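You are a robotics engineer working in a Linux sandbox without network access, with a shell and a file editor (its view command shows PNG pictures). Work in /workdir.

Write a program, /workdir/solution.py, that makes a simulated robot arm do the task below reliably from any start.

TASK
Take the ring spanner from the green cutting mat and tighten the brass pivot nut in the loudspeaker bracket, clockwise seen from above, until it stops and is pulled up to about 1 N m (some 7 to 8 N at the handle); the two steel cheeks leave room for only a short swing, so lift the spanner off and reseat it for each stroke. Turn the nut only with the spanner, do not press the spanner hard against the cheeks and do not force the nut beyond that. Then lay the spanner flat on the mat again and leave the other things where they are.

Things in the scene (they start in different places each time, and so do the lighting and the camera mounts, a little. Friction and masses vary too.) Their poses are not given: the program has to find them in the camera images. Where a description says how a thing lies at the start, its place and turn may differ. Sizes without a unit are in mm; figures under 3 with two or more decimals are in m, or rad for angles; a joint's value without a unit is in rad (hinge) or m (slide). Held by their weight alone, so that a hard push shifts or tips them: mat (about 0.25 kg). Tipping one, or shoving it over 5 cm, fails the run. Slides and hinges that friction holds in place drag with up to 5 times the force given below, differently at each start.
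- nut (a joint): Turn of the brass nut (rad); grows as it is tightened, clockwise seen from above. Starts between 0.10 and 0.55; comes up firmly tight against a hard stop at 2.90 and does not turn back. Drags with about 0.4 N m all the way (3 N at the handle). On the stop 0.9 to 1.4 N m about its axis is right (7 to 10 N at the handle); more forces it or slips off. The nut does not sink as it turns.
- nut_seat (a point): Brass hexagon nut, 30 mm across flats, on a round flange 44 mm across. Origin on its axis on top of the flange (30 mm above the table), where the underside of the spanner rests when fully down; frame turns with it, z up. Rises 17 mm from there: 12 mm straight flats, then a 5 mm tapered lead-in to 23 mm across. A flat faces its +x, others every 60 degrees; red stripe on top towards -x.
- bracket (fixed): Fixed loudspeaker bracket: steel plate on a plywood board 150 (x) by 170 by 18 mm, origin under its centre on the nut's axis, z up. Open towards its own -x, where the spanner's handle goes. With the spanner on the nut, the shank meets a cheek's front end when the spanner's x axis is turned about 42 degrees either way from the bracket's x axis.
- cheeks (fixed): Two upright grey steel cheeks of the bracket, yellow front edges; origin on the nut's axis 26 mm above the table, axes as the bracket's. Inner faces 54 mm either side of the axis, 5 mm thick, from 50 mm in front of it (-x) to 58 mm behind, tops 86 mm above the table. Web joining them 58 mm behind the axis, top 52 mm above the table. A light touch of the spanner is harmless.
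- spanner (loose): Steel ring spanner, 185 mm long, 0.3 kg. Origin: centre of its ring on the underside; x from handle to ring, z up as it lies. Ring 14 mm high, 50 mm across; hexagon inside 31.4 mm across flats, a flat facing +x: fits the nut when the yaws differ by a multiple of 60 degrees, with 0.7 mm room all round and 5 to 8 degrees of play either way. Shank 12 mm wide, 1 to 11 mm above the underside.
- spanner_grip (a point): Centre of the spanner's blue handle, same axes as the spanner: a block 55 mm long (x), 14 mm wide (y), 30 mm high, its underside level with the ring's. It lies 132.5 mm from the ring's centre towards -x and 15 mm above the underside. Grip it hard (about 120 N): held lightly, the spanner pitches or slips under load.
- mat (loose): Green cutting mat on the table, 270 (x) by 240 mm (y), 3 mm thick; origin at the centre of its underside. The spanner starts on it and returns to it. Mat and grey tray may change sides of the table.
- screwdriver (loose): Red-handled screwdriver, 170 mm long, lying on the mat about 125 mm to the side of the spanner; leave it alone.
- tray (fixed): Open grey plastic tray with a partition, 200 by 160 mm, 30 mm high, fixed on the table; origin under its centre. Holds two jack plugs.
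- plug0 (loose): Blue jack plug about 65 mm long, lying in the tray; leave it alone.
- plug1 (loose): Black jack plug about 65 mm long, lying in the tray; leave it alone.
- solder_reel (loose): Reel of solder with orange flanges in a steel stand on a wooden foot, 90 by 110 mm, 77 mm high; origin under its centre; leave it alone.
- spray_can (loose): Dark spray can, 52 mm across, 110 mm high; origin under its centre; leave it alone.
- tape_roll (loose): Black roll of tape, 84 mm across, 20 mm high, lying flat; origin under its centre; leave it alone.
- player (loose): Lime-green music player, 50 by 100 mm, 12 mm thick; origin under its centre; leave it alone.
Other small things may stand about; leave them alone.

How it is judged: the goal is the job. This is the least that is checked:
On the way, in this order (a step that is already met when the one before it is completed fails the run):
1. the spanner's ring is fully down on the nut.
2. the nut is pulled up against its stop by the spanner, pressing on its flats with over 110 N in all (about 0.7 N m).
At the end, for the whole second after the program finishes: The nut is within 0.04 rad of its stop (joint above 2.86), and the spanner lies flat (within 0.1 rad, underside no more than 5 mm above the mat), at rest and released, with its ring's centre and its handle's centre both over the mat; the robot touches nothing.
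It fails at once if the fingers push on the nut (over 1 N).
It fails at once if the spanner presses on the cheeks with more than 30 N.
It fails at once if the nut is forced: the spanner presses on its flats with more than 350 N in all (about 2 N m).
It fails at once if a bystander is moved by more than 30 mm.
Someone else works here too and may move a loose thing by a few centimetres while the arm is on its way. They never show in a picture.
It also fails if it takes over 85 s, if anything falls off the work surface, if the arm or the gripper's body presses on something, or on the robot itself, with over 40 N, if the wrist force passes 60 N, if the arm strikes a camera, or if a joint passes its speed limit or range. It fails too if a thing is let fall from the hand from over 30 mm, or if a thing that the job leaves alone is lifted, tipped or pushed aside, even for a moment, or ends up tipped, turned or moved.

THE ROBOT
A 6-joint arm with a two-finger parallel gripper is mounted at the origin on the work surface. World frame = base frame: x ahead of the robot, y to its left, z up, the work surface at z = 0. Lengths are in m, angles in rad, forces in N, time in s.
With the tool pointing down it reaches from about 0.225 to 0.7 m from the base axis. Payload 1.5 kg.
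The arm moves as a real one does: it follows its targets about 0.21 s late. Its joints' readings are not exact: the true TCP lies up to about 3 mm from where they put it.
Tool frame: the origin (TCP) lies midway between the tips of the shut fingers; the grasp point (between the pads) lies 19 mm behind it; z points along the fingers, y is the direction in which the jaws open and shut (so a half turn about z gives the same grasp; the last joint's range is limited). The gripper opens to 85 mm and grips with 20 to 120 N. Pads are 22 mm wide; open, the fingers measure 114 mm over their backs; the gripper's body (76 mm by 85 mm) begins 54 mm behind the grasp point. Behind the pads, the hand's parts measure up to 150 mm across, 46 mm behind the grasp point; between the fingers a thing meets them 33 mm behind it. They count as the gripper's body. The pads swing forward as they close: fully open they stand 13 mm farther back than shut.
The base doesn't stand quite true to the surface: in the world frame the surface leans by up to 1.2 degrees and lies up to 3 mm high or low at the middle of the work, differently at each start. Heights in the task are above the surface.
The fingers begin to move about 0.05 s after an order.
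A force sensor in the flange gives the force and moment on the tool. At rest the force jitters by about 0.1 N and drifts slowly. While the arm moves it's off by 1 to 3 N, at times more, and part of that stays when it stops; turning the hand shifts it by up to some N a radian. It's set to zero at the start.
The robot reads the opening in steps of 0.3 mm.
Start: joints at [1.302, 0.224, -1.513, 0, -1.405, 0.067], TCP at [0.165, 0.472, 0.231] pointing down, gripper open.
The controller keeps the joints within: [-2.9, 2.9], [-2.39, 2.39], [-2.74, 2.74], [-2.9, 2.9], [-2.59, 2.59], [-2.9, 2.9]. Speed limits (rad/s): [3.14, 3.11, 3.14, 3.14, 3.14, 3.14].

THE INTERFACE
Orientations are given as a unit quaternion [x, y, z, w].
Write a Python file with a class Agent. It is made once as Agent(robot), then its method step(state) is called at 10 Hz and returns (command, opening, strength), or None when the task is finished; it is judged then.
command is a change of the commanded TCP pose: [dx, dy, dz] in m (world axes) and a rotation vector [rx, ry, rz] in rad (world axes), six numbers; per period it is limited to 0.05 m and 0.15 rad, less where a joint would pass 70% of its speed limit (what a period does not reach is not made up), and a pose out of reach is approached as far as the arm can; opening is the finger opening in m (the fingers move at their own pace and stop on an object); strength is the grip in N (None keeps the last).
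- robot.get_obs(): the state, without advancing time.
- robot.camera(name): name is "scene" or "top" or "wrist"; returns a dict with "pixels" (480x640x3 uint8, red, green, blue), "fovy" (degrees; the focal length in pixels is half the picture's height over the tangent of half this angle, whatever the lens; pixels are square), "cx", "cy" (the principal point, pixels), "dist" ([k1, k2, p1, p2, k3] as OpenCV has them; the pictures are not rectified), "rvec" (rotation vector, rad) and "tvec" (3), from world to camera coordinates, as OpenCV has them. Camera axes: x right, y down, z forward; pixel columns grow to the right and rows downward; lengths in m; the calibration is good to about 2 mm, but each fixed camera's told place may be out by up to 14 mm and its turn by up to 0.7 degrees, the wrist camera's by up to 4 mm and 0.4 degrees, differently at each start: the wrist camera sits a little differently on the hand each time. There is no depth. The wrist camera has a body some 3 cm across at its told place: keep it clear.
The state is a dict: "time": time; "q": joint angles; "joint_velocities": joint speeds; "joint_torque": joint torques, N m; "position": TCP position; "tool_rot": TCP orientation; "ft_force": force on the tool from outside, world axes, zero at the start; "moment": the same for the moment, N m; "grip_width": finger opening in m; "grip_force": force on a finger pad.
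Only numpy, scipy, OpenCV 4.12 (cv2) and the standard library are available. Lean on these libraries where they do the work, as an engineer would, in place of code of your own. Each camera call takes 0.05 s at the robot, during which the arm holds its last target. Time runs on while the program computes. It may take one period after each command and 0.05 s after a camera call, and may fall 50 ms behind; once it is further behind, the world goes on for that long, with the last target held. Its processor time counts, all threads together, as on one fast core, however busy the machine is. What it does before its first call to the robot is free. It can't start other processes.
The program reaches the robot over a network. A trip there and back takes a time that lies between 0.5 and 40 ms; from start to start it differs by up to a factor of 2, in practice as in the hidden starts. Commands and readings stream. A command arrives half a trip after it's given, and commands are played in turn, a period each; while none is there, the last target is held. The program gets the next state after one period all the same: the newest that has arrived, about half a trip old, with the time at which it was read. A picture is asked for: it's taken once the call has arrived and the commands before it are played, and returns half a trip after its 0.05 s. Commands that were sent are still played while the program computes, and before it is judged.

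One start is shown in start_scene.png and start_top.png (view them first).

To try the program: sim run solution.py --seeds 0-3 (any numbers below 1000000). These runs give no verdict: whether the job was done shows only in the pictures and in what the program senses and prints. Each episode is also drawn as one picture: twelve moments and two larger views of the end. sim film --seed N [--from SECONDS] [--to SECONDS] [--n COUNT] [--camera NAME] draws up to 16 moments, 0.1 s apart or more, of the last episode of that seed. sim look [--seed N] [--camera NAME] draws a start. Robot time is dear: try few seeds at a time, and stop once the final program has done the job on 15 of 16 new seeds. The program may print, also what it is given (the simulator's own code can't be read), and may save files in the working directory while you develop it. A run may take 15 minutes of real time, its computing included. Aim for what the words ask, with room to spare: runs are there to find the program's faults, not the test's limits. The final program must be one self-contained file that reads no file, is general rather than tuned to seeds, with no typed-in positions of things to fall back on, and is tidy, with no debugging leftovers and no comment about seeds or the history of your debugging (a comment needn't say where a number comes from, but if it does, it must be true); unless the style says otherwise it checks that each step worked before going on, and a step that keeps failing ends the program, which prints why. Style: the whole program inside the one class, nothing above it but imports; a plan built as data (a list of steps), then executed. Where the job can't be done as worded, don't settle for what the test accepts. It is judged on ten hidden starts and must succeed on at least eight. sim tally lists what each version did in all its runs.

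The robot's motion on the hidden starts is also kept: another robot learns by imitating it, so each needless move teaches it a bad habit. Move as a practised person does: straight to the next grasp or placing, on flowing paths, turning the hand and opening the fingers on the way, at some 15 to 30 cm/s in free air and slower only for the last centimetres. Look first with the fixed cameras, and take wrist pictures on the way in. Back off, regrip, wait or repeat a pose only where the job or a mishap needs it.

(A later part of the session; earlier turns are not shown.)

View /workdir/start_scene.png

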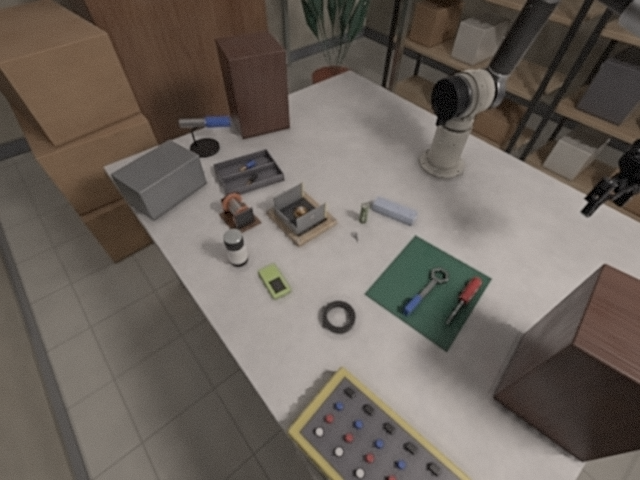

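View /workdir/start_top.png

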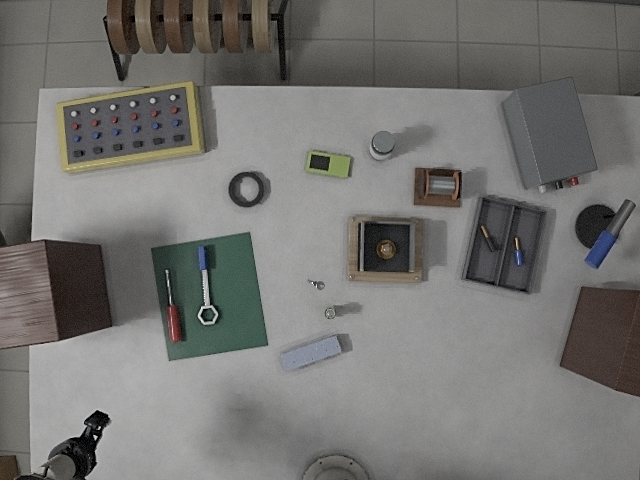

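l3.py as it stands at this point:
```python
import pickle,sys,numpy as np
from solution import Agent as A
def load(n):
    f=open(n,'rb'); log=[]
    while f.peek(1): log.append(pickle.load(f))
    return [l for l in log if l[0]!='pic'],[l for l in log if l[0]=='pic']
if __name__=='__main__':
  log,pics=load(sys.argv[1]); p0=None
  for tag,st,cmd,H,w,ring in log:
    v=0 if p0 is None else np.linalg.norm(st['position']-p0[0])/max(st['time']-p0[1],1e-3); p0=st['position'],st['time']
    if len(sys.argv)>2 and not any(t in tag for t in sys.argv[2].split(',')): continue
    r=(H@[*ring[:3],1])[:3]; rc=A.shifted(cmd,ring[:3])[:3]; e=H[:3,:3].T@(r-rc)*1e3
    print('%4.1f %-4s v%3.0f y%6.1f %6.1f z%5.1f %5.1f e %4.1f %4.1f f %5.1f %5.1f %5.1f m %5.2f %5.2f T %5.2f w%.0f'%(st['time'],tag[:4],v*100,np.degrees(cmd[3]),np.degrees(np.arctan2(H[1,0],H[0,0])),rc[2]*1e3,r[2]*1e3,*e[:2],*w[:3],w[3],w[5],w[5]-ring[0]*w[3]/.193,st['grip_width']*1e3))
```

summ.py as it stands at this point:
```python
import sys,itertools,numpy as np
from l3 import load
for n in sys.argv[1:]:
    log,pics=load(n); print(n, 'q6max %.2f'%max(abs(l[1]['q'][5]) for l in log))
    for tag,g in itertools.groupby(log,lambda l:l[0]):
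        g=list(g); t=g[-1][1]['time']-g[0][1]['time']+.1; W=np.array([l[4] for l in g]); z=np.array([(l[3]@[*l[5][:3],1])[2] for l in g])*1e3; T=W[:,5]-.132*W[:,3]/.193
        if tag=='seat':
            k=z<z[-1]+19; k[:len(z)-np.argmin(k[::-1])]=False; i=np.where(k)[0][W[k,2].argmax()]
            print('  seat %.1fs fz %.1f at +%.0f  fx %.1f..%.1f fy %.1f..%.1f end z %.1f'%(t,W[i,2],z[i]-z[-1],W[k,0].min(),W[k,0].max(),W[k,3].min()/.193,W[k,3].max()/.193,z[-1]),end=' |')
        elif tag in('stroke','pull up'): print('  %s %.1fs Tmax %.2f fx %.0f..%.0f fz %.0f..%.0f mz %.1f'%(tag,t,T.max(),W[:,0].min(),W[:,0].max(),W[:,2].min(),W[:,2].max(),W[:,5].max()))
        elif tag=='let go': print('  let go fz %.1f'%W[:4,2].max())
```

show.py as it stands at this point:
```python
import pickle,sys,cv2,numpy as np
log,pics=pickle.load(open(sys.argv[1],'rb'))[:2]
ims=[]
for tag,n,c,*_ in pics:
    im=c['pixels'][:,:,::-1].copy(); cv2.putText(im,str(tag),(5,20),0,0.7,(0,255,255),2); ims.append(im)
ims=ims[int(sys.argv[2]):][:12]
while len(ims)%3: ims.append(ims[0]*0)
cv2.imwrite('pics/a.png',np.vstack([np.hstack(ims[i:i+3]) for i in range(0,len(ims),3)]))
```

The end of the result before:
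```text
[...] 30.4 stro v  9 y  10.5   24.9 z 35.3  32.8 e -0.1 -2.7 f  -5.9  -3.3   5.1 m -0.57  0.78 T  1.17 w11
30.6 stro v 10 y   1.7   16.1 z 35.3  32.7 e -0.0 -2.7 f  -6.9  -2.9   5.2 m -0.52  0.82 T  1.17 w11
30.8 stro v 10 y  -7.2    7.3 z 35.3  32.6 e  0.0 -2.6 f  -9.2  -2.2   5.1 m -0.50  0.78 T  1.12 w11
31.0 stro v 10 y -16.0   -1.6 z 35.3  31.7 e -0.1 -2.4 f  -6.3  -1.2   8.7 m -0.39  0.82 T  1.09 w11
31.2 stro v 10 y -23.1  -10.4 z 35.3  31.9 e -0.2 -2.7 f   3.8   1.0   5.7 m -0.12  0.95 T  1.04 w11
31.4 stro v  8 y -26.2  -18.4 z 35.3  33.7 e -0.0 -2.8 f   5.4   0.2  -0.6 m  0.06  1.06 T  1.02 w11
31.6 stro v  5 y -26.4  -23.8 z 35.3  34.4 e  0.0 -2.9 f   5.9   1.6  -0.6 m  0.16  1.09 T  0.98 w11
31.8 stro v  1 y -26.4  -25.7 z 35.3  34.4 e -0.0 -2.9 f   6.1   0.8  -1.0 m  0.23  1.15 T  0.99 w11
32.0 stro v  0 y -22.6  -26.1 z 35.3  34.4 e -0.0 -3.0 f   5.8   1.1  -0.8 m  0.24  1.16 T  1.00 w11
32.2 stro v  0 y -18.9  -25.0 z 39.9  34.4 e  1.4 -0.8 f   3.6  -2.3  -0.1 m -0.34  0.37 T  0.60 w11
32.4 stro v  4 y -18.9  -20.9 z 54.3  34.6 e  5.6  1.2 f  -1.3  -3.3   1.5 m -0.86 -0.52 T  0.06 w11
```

```bash
cd /workdir && sim film --seed 107 --from 12 --to 27 --n 16 --camera wrist; sim film --seed 107 --from 23 --to 26 --n 4 --camera scene
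```

View /workdir/pics/part_24_107.png

View /workdir/pics/part_25_107.png

```text
picture: /workdir/pics/part_24_107.png
picture: /workdir/pics/part_25_107.png
```

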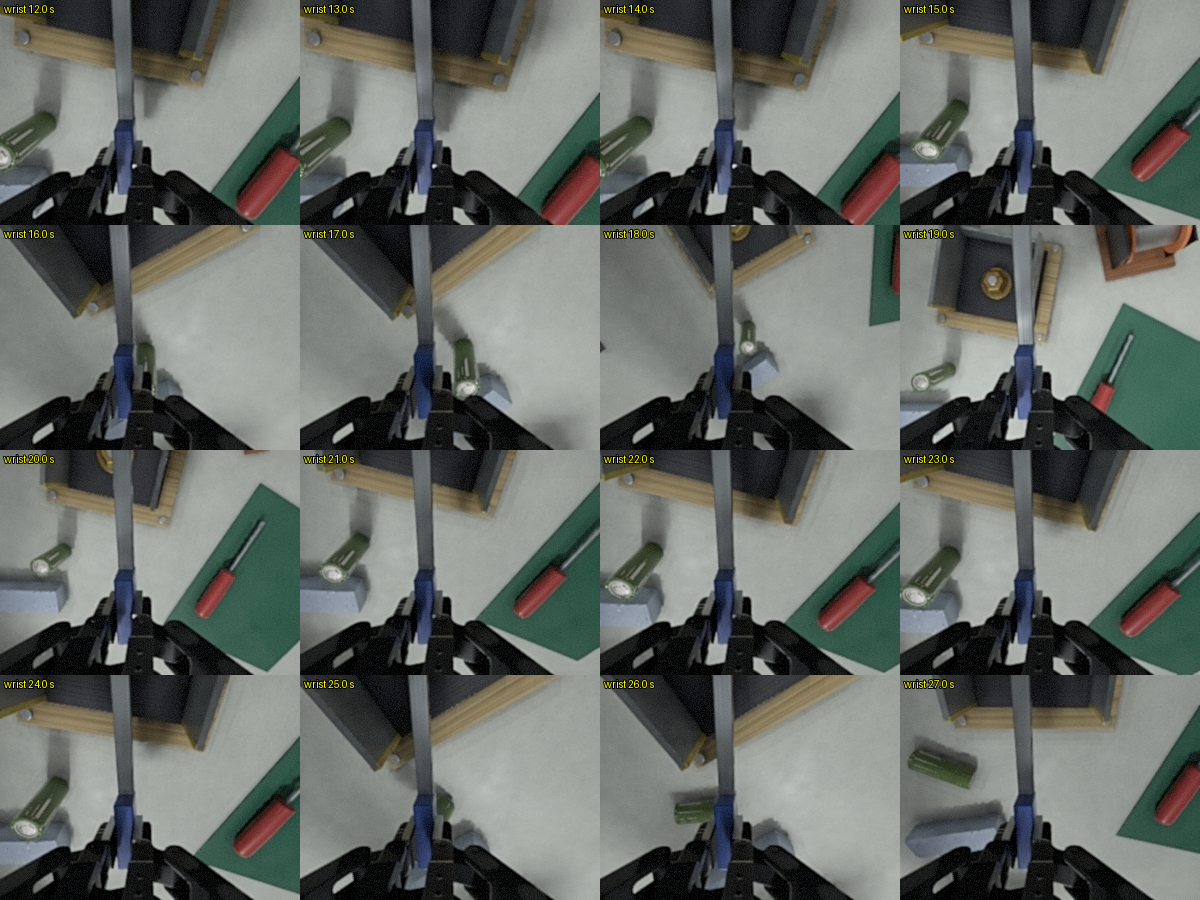

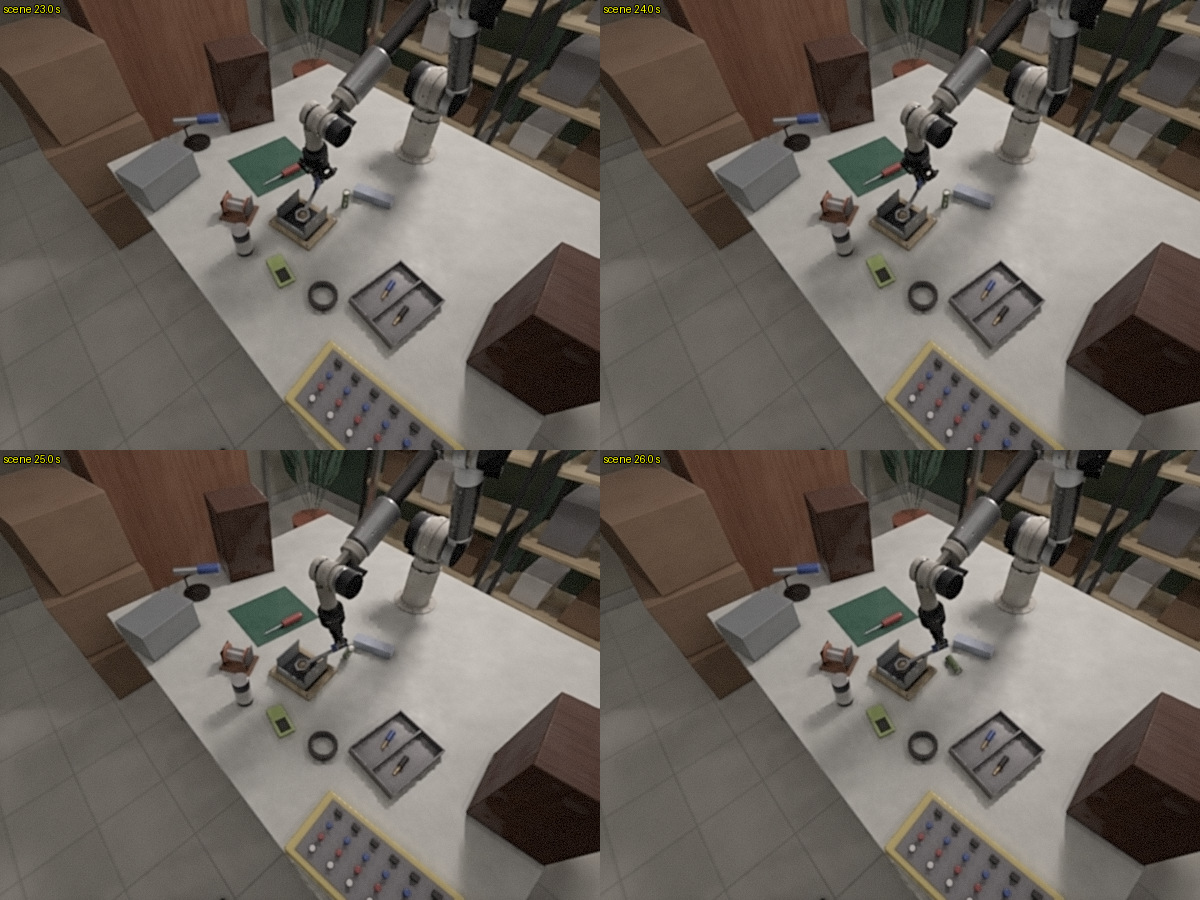

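```bash
cd /workdir && python3 - <<'E'
from l3 import *
import glob,cv2,pickle
log,pics=load(glob.glob('ex/g_*')[0])
P=[p for p in pics if 'sight' in p[1]]
print(len(P)); cv2.imwrite('pics/a.png',cv2.resize(P[-1][3]['pixels'][280:420,:200,::-1],None,fx=6,fy=6,interpolation=cv2.INTER_CUBIC)); pickle.dump(P[-1][3],open('bat.pkl','wb'))
E
cp ex/g_* old/t107a.pkl; sed -i 's/np.radians(15)  /np.radians(18)  /; s/STEEP_RISE = 0.006/STEEP_RISE = 0.004/' t.py; sim run t.py --seeds 107; python3 summ.py ex/g_*; sim tally | tail -1;  python3 l3.py ex/g_* stroke seat 'pull up' | awk 'NR%2==0'
```

View /workdir/pics/a.png

```text
3
seed 107: ran (47.51 s)
  peaks (forces smoothed over 0.04 s; joint_speed as a share of its limit): {'wrist_N': 15.89, 'joint_speed': 0.45}
  printed:
    ex/g_570_-34.pkl
    3.8 spanner [ 418.6 -373.3    3.  -165.     0. ] -> [ 417.1 -359.9    5.8 -165.6    0. ] True z 0.179
    4.2 spanner [ 417.1 -359.9    5.8 -165.6    0. ] -> [ 416.5 -359.9    5.8 -165.8    0. ] True z 0.155
    4.7 spanner [ 416.5 -359.9    5.8 -165.8    0. ] -> [ 416.8 -359.6    5.8 -165.7    0. ] True z 0.094
    9.5 strokes [ 12.7 -36.5  33.  -36.5  33.  -20. ] bracket yaw 9.3 top 9.3 seat [569.7 -21.5  30.6] ring [132.1  -0.7  -9.2  -0.5   0. ]
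    17.4 s: step 'stroke' failed: the ring turned without the nut
    19.2 strokes [ 12.2 -36.5  33.  -36.5  33.  -20. ] bracket yaw 9.5 top 9.3 seat [569.7 -21.4  30.9] ring [132.1  -0.7  -9.2  -0.5   0. ]
    32.3 s: step 'stroke' failed: the ring turned without the nut
    34.0 strokes [-20.9 -36.5  33.  -36.5  33.  -20. ] bracket yaw 9.5 top 9.3 seat [569.8 -21.4  30.7] ring [132.1  -0.7  -9.2  -0.5   0. ]
    46.2 s: step 'stroke' failed: the ring turned without the nut
    Giving up.
seed 107 drawn, picture: /workdir/pics/film_73_107.png
1 run
ex/g_570_-34.pkl q6max 2.41
  seat 3.9s fz 2.2 at +0  fx -0.9..2.0 fy -0.3..0.2 end z 28.9 |  stroke 4.0s Tmax 1.13 fx -7..10 fz -2..19 mz 0.8
  seat 3.8s fz 2.7 at +0  fx -6.3..0.4 fy -2.0..0.3 end z 34.1 |  stroke 2.8s Tmax 1.16 fx -9..3 fz -1..7 mz 1.0
  seat 3.2s fz 1.2 at +0  fx -1.1..0.3 fy -0.3..0.2 end z 37.6 |  stroke 3.3s Tmax 0.45 fx -13..7 fz -2..14 mz 0.8
  seat 3.8s fz 2.7 at +0  fx -4.8..0.9 fy -0.9..0.1 end z 33.8 |  stroke 2.0s Tmax 0.57 fx -10..5 fz -2..7 mz 0.6
  seat 3.1s fz 0.6 at +1  fx -0.3..0.4 fy -0.1..0.2 end z 38.5 |  stroke 3.4s Tmax 0.50 fx -13..8 fz -2..14 mz 0.9
version 17, t.py: 1 runs, on seeds 107; peak wrist force 16 N, highest fall 0 mm, largest shift of a thing to be left alone 0 mm
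13.5 stro v  1 y  22.5   22.6 z 30.8  28.0 e  0.4  0.0 f  -1.3   0.8   5.4 m -0.05  0.00 T  0.04 w11
13.7 stro v  0 y  22.5   22.6 z 31.1  27.9 e  0.5 -0.0 f  -1.3   0.4   5.9 m -0.06  0.01 T  0.05 w11
13.9 stro v  2 y  22.5   22.4 z 32.4  28.7 e  0.0  0.6 f   7.8  -1.2   0.5 m -0.24 -0.10 T  0.07 w11
14.1 stro v  5 y  22.5   22.5 z 33.9  32.3 e  0.1  0.6 f   6.6  -1.4  -1.9 m -0.32 -0.23 T -0.01 w11
14.3 stro v  8 y  22.5   22.5 z 34.7  33.2 e  0.3  0.6 f   3.9  -1.3   0.5 m -0.31 -0.20 T  0.01 w11
14.5 stro v  5 y  22.3   22.5 z 34.8  34.0 e  0.2  0.4 f   3.8  -0.5   1.4 m -0.32 -0.21 T  0.01 w11
14.7 stro v  2 y  19.3   22.4 z 34.8  34.8 e  0.1  0.3 f   4.5  -1.3   1.3 m -0.34 -0.19 T  0.04 w11
14.9 stro v  1 y  12.6   21.2 z 34.8  35.4 e -0.0 -0.7 f   5.8   1.2   0.4 m  0.15  0.14 T  0.04 w11
15.1 stro v  5 y   4.3   16.7 z 34.8  35.0 e -0.2 -1.1 f   3.7  -1.0   3.7 m -0.22  0.40 T  0.55 w11
15.3 stro v  8 y  -4.2    9.5 z 34.8  34.3 e -0.3 -1.8 f  -1.4  -2.6   7.6 m -0.52  0.77 T  1.13 w11
15.5 stro v  9 y -12.6    1.2 z 34.8  34.3 e -0.2 -1.2 f  -7.3   1.8  18.6 m  0.46  0.48 T  0.16 w11
15.7 stro v  9 y -20.5   -7.2 z 34.8  34.0 e -0.4 -1.0 f  -6.3   2.4  10.9 m  0.47  0.39 T  0.07 w11
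15.9 stro v  9 y -25.5  -15.4 z 34.8  35.5 e -0.6 -1.1 f   1.5   4.0   6.9 m  0.71  0.44 T -0.05 w11
16.1 stro v  6 y -26.6  -22.0 z 34.8  36.5 e -0.9 -1.1 f   3.3   3.3   3.0 m  0.81  0.49 T -0.07 w11
16.3 stro v  3 y -26.6  -25.4 z 34.8  36.4 e -1.1 -1.1 f   2.2   3.6   3.3 m  0.89  0.53 T -0.08 w11
16.5 stro v  1 y -26.4  -26.2 z 35.6  36.3 e -0.6 -0.6 f   2.7   4.1   2.6 m  0.92  0.55 T -0.08 w11
16.7 stro v  0 y -26.2  -26.3 z 43.8  36.3 e  2.3 -0.0 f   2.6   4.1   2.7 m  0.93  0.54 T -0.09 w11
16.9 stro v  0 y -26.2  -26.3 z 73.1  36.5 e 11.3  0.2 f   4.2   3.4   1.9 m  0.79  0.44 T -0.10 w11
17.1 stro v 12 y -26.2  -26.2 z113.3  50.5 e 16.4 -0.9 f  -1.2   0.4  -1.3 m  0.07 -0.03 T -0.07 w11
17.3 stro v 19 y -26.2  -26.2 z142.5  85.8 e 15.4 -0.1 f  -0.5   0.4  -0.4 m  0.04 -0.04 T -0.07 w11
23.1 stro v  0 y  22.0   22.2 z 35.9  33.0 e -0.1  0.2 f  -8.9  -0.3   5.5 m -0.21 -0.16 T -0.01 w11
23.3 stro v  0 y  19.0   22.2 z 35.9  33.0 e -0.1  0.1 f  -8.6  -0.1   5.7 m -0.17 -0.12 T -0.00 w11
23.5 stro v  1 y  12.4   20.9 z 35.9  32.8 e -0.2 -1.2 f  -7.1   1.3   5.0 m  0.32  0.30 T  0.08 w11
23.7 stro v  5 y   4.1   16.4 z 35.9  31.8 e -0.2 -1.4 f  -7.7  -1.4   2.1 m -0.25  0.51 T  0.68 w11
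23.9 stro v  8 y  -4.3    9.3 z 35.9  31.0 e -0.3 -1.9 f  -7.9  -1.8   4.0 m -0.55  0.78 T  1.16 w11
24.1 stro v  9 y -12.6    1.1 z 35.9  30.2 e -0.4 -1.8 f  -5.9  -2.5   6.8 m -0.51  0.77 T  1.12 w11
24.3 stro v  9 y -20.4   -7.2 z 35.9  30.4 e -0.4 -1.8 f  -6.4  -1.0   4.1 m -0.37  0.88 T  1.13 w11
24.5 stro v  9 y -25.4  -15.3 z 35.9  31.7 e -0.4 -2.0 f   1.9  -0.4   0.2 m -0.11  0.99 T  1.06 w11
24.7 stro v  6 y -26.5  -21.8 z 35.9  32.9 e -0.3 -2.0 f   2.5   0.4  -1.1 m  0.01  0.98 T  0.97 w11
24.9 stro v  4 y -26.5  -25.4 z 35.9  34.5 e -0.4 -1.2 f   1.9   2.8   0.5 m  0.51  0.69 T  0.34 w11
25.1 stro v  1 y -25.8  -26.4 z 35.9  36.0 e -0.2  0.0 f  -2.9   1.9   2.8 m  0.41  0.24 T -0.05 w11
25.3 stro v  0 y -20.0  -26.4 z 36.7  36.2 e  0.2  0.3 f  -4.5  -0.0   2.4 m  0.25  0.11 T -0.06 w11
25.5 stro v  4 y -19.3  -23.2 z 47.2  36.8 e  4.1  2.3 f  -4.0  -2.7   1.8 m -0.71 -0.54 T -0.06 w11
25.7 stro v  4 y -19.3  -20.0 z 61.6  39.4 e  8.2  2.5 f   2.0  -2.8  -1.0 m -0.56 -0.36 T  0.02 w11
29.1 stro v  0 y  41.7   42.9 z 35.9  36.8 e -0.6 -0.4 f  -0.5   0.1   1.1 m  0.03  0.04 T  0.02 w11
29.3 stro v  0 y  36.5   42.5 z 35.9  36.5 e -0.8 -1.2 f  -1.1   1.7   0.8 m  0.39  0.27 T  0.00 w11
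29.5 stro v  5 y  28.2   39.5 z 35.9  35.2 e -0.7 -1.9 f  -6.7   1.7   3.9 m  0.36  0.50 T  0.26 w11
29.7 stro v  8 y  19.3   33.0 z 35.9  33.6 e -0.5 -2.1 f  -9.8   1.2   8.3 m  0.37  0.63 T  0.38 w11
29.9 stro v  9 y  10.4   24.7 z 35.9  34.2 e -0.0 -2.0 f -12.0   3.5  11.8 m  0.62  0.56 T  0.13 w11
30.1 stro v 10 y   1.6   15.9 z 35.9  34.3 e  0.2 -1.9 f -12.6   2.4  11.7 m  0.60  0.48 T  0.07 w11
30.3 stro v 10 y  -7.3    7.0 z 35.9  33.7 e  0.1 -1.6 f -13.4   2.4  11.4 m  0.51  0.34 T -0.01 w11
30.5 stro v 10 y -16.1   -1.9 z 35.9  32.0 e -0.6 -1.3 f  -7.6   3.8   9.8 m  0.86  0.32 T -0.27 w11
30.7 stro v  9 y -23.2  -10.7 z 35.9  32.4 e -0.5 -1.5 f   4.5   3.7   0.8 m  0.77  0.50 T -0.03 w11
30.9 stro v  8 y -26.3  -18.7 z 35.9  33.7 e -0.5 -1.6 f   2.0   2.2   0.6 m  0.72  0.83 T  0.34 w11
31.1 stro v  5 y -26.5  -24.0 z 35.9  35.1 e -0.6 -1.6 f   1.8   4.1   2.0 m  0.75  0.82 T  0.31 w11
31.3 stro v  2 y -26.5  -26.0 z 35.9  35.8 e -0.5 -1.3 f  -0.1   5.1   3.6 m  1.03  0.66 T -0.04 w11
31.5 stro v  0 y -26.3  -26.4 z 37.1  35.9 e  0.4 -0.0 f   0.1   4.7   3.3 m  1.06  0.72 T -0.01 w11
31.7 stro v  0 y -26.3  -26.4 z 55.5  35.9 e  6.1  0.0 f  -1.1   4.4   3.6 m  0.99  0.65 T -0.02 w11
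31.9 stro v  3 y -26.3  -26.4 z 92.9  38.9 e 16.9  0.2 f   6.9   4.1  -1.7 m  0.86  0.50 T -0.09 w11
32.1 stro v 16 y -26.3  -26.5 z130.3  64.3 e 17.5 -1.2 f  -1.3   0.1  -1.2 m  0.03 -0.06 T -0.08 w11
37.8 stro v  1 y -10.9  -10.8 z 33.4  33.3 e -0.8  0.5 f  -7.6  -0.3   4.7 m -0.08 -0.06 T -0.00 w11
38.0 stro v  0 y -12.1  -10.8 z 35.8  32.7 e -0.0  0.5 f  -9.7  -0.3   7.0 m -0.08 -0.06 T -0.01 w11
38.2 stro v  1 y -17.0  -11.2 z 35.8  32.7 e -0.1  0.3 f  -6.8  -0.1   5.8 m  0.02  0.01 T -0.00 w11
38.4 stro v  4 y -23.1  -14.2 z 35.8  32.5 e -0.3 -0.6 f   4.3   1.5   0.9 m  0.41  0.40 T  0.12 w11
38.6 stro v  6 y -26.2  -19.5 z 35.8  33.6 e -0.5 -0.9 f   3.3  -0.6   0.7 m  0.10  0.64 T  0.57 w11
38.8 stro v  5 y -26.5  -24.1 z 35.8  35.0 e -0.5 -0.7 f   1.7   0.6   3.3 m  0.21  0.58 T  0.43 w11
39.0 stro v  2 y -26.5  -26.1 z 35.8  36.4 e -0.3 -0.1 f   1.4   0.4   2.0 m  0.38  0.31 T  0.05 w11
39.2 stro v  0 y -22.8  -26.4 z 35.8  36.8 e -0.3  0.1 f   1.6   0.8   1.5 m  0.27  0.25 T  0.06 w11
39.4 stro v  1 y -19.2  -25.2 z 40.5  36.9 e  1.6  1.9 f  -3.1  -3.6   1.3 m -0.58 -0.40 T -0.00 w11
39.6 stro v  4 y -19.2  -21.1 z 54.9  37.9 e  7.1  3.0 f  -1.6  -4.5   0.4 m -0.96 -0.65 T  0.00 w11
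42.9 stro v  1 y  42.8   43.0 z 35.8  37.6 e -0.8 -0.4 f   0.2  -0.1   0.3 m  0.02  0.04 T  0.02 w11
43.1 stro v  0 y  39.7   42.9 z 35.8  36.7 e -0.7 -0.4 f  -0.6   0.1   0.9 m  0.11  0.10 T  0.03 w11
43.3 stro v  1 y  32.6   41.5 z 35.8  36.0 e -0.8 -2.2 f  -3.2   2.6   1.1 m  0.79  0.68 T  0.14 w11
43.5 stro v  6 y  23.8   36.7 z 35.8  34.2 e -0.8 -2.2 f  -7.3   1.2   6.2 m  0.33  0.72 T  0.50 w11
43.7 stro v  9 y  14.9   29.0 z 35.8  33.9 e -0.3 -2.2 f -10.3   3.2  10.5 m  0.70  0.62 T  0.14 w11
43.9 stro v  9 y   6.1   20.3 z 35.8  34.2 e  0.0 -2.2 f -12.3   3.1  11.3 m  0.68  0.56 T  0.09 w11
44.1 stro v 10 y  -2.8   11.5 z 35.8  34.0 e  0.1 -2.0 f -13.4   2.2  12.2 m  0.63  0.46 T  0.03 w11
44.3 stro v 10 y -11.7    2.6 z 35.8  32.9 e -0.2 -1.8 f -11.5   2.3  13.6 m  0.55  0.37 T -0.01 w11
44.5 stro v 10 y -20.0   -6.2 z 35.8  31.8 e -0.6 -1.4 f  -2.2   3.1   6.0 m  0.81  0.42 T -0.14 w11
44.7 stro v  9 y -25.2  -14.8 z 35.8  32.8 e -0.4 -1.7 f   3.7   5.0  -0.5 m  0.95  0.72 T  0.07 w11
44.9 stro v  7 y -26.5  -21.7 z 35.8  34.2 e -0.6 -2.0 f   1.6   4.4   1.5 m  0.85  0.92 T  0.34 w11
45.1 stro v  3 y -26.5  -25.3 z 35.8  35.3 e -0.5 -1.6 f   0.5   4.6   2.8 m  0.99  0.77 T  0.09 w11
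45.3 stro v  1 y -26.3  -26.2 z 35.8  35.7 e -0.2 -0.7 f   0.1   4.3   3.2 m  1.12  0.78 T  0.01 w11
45.5 stro v  0 y -26.2  -26.3 z 43.2  35.7 e  2.3 -0.0 f  -0.5   3.9   3.0 m  1.11  0.76 T -0.00 w11
45.7 stro v  0 y -26.2  -26.3 z 72.7  35.8 e 11.4  0.1 f  -0.7   3.8   2.7 m  1.09  0.74 T  0.00 w11
45.9 stro v 11 y -26.2  -26.5 z113.1  48.2 e 17.7 -1.2 f  -2.1  -0.7  -2.1 m -0.03 -0.10 T -0.08 w11
46.1 stro v 19 y -26.2  -26.4 z142.5  83.2 e 16.1 -0.6 f  -1.5  -1.1  -1.8 m  0.10 -0.03 T -0.10 w11
```

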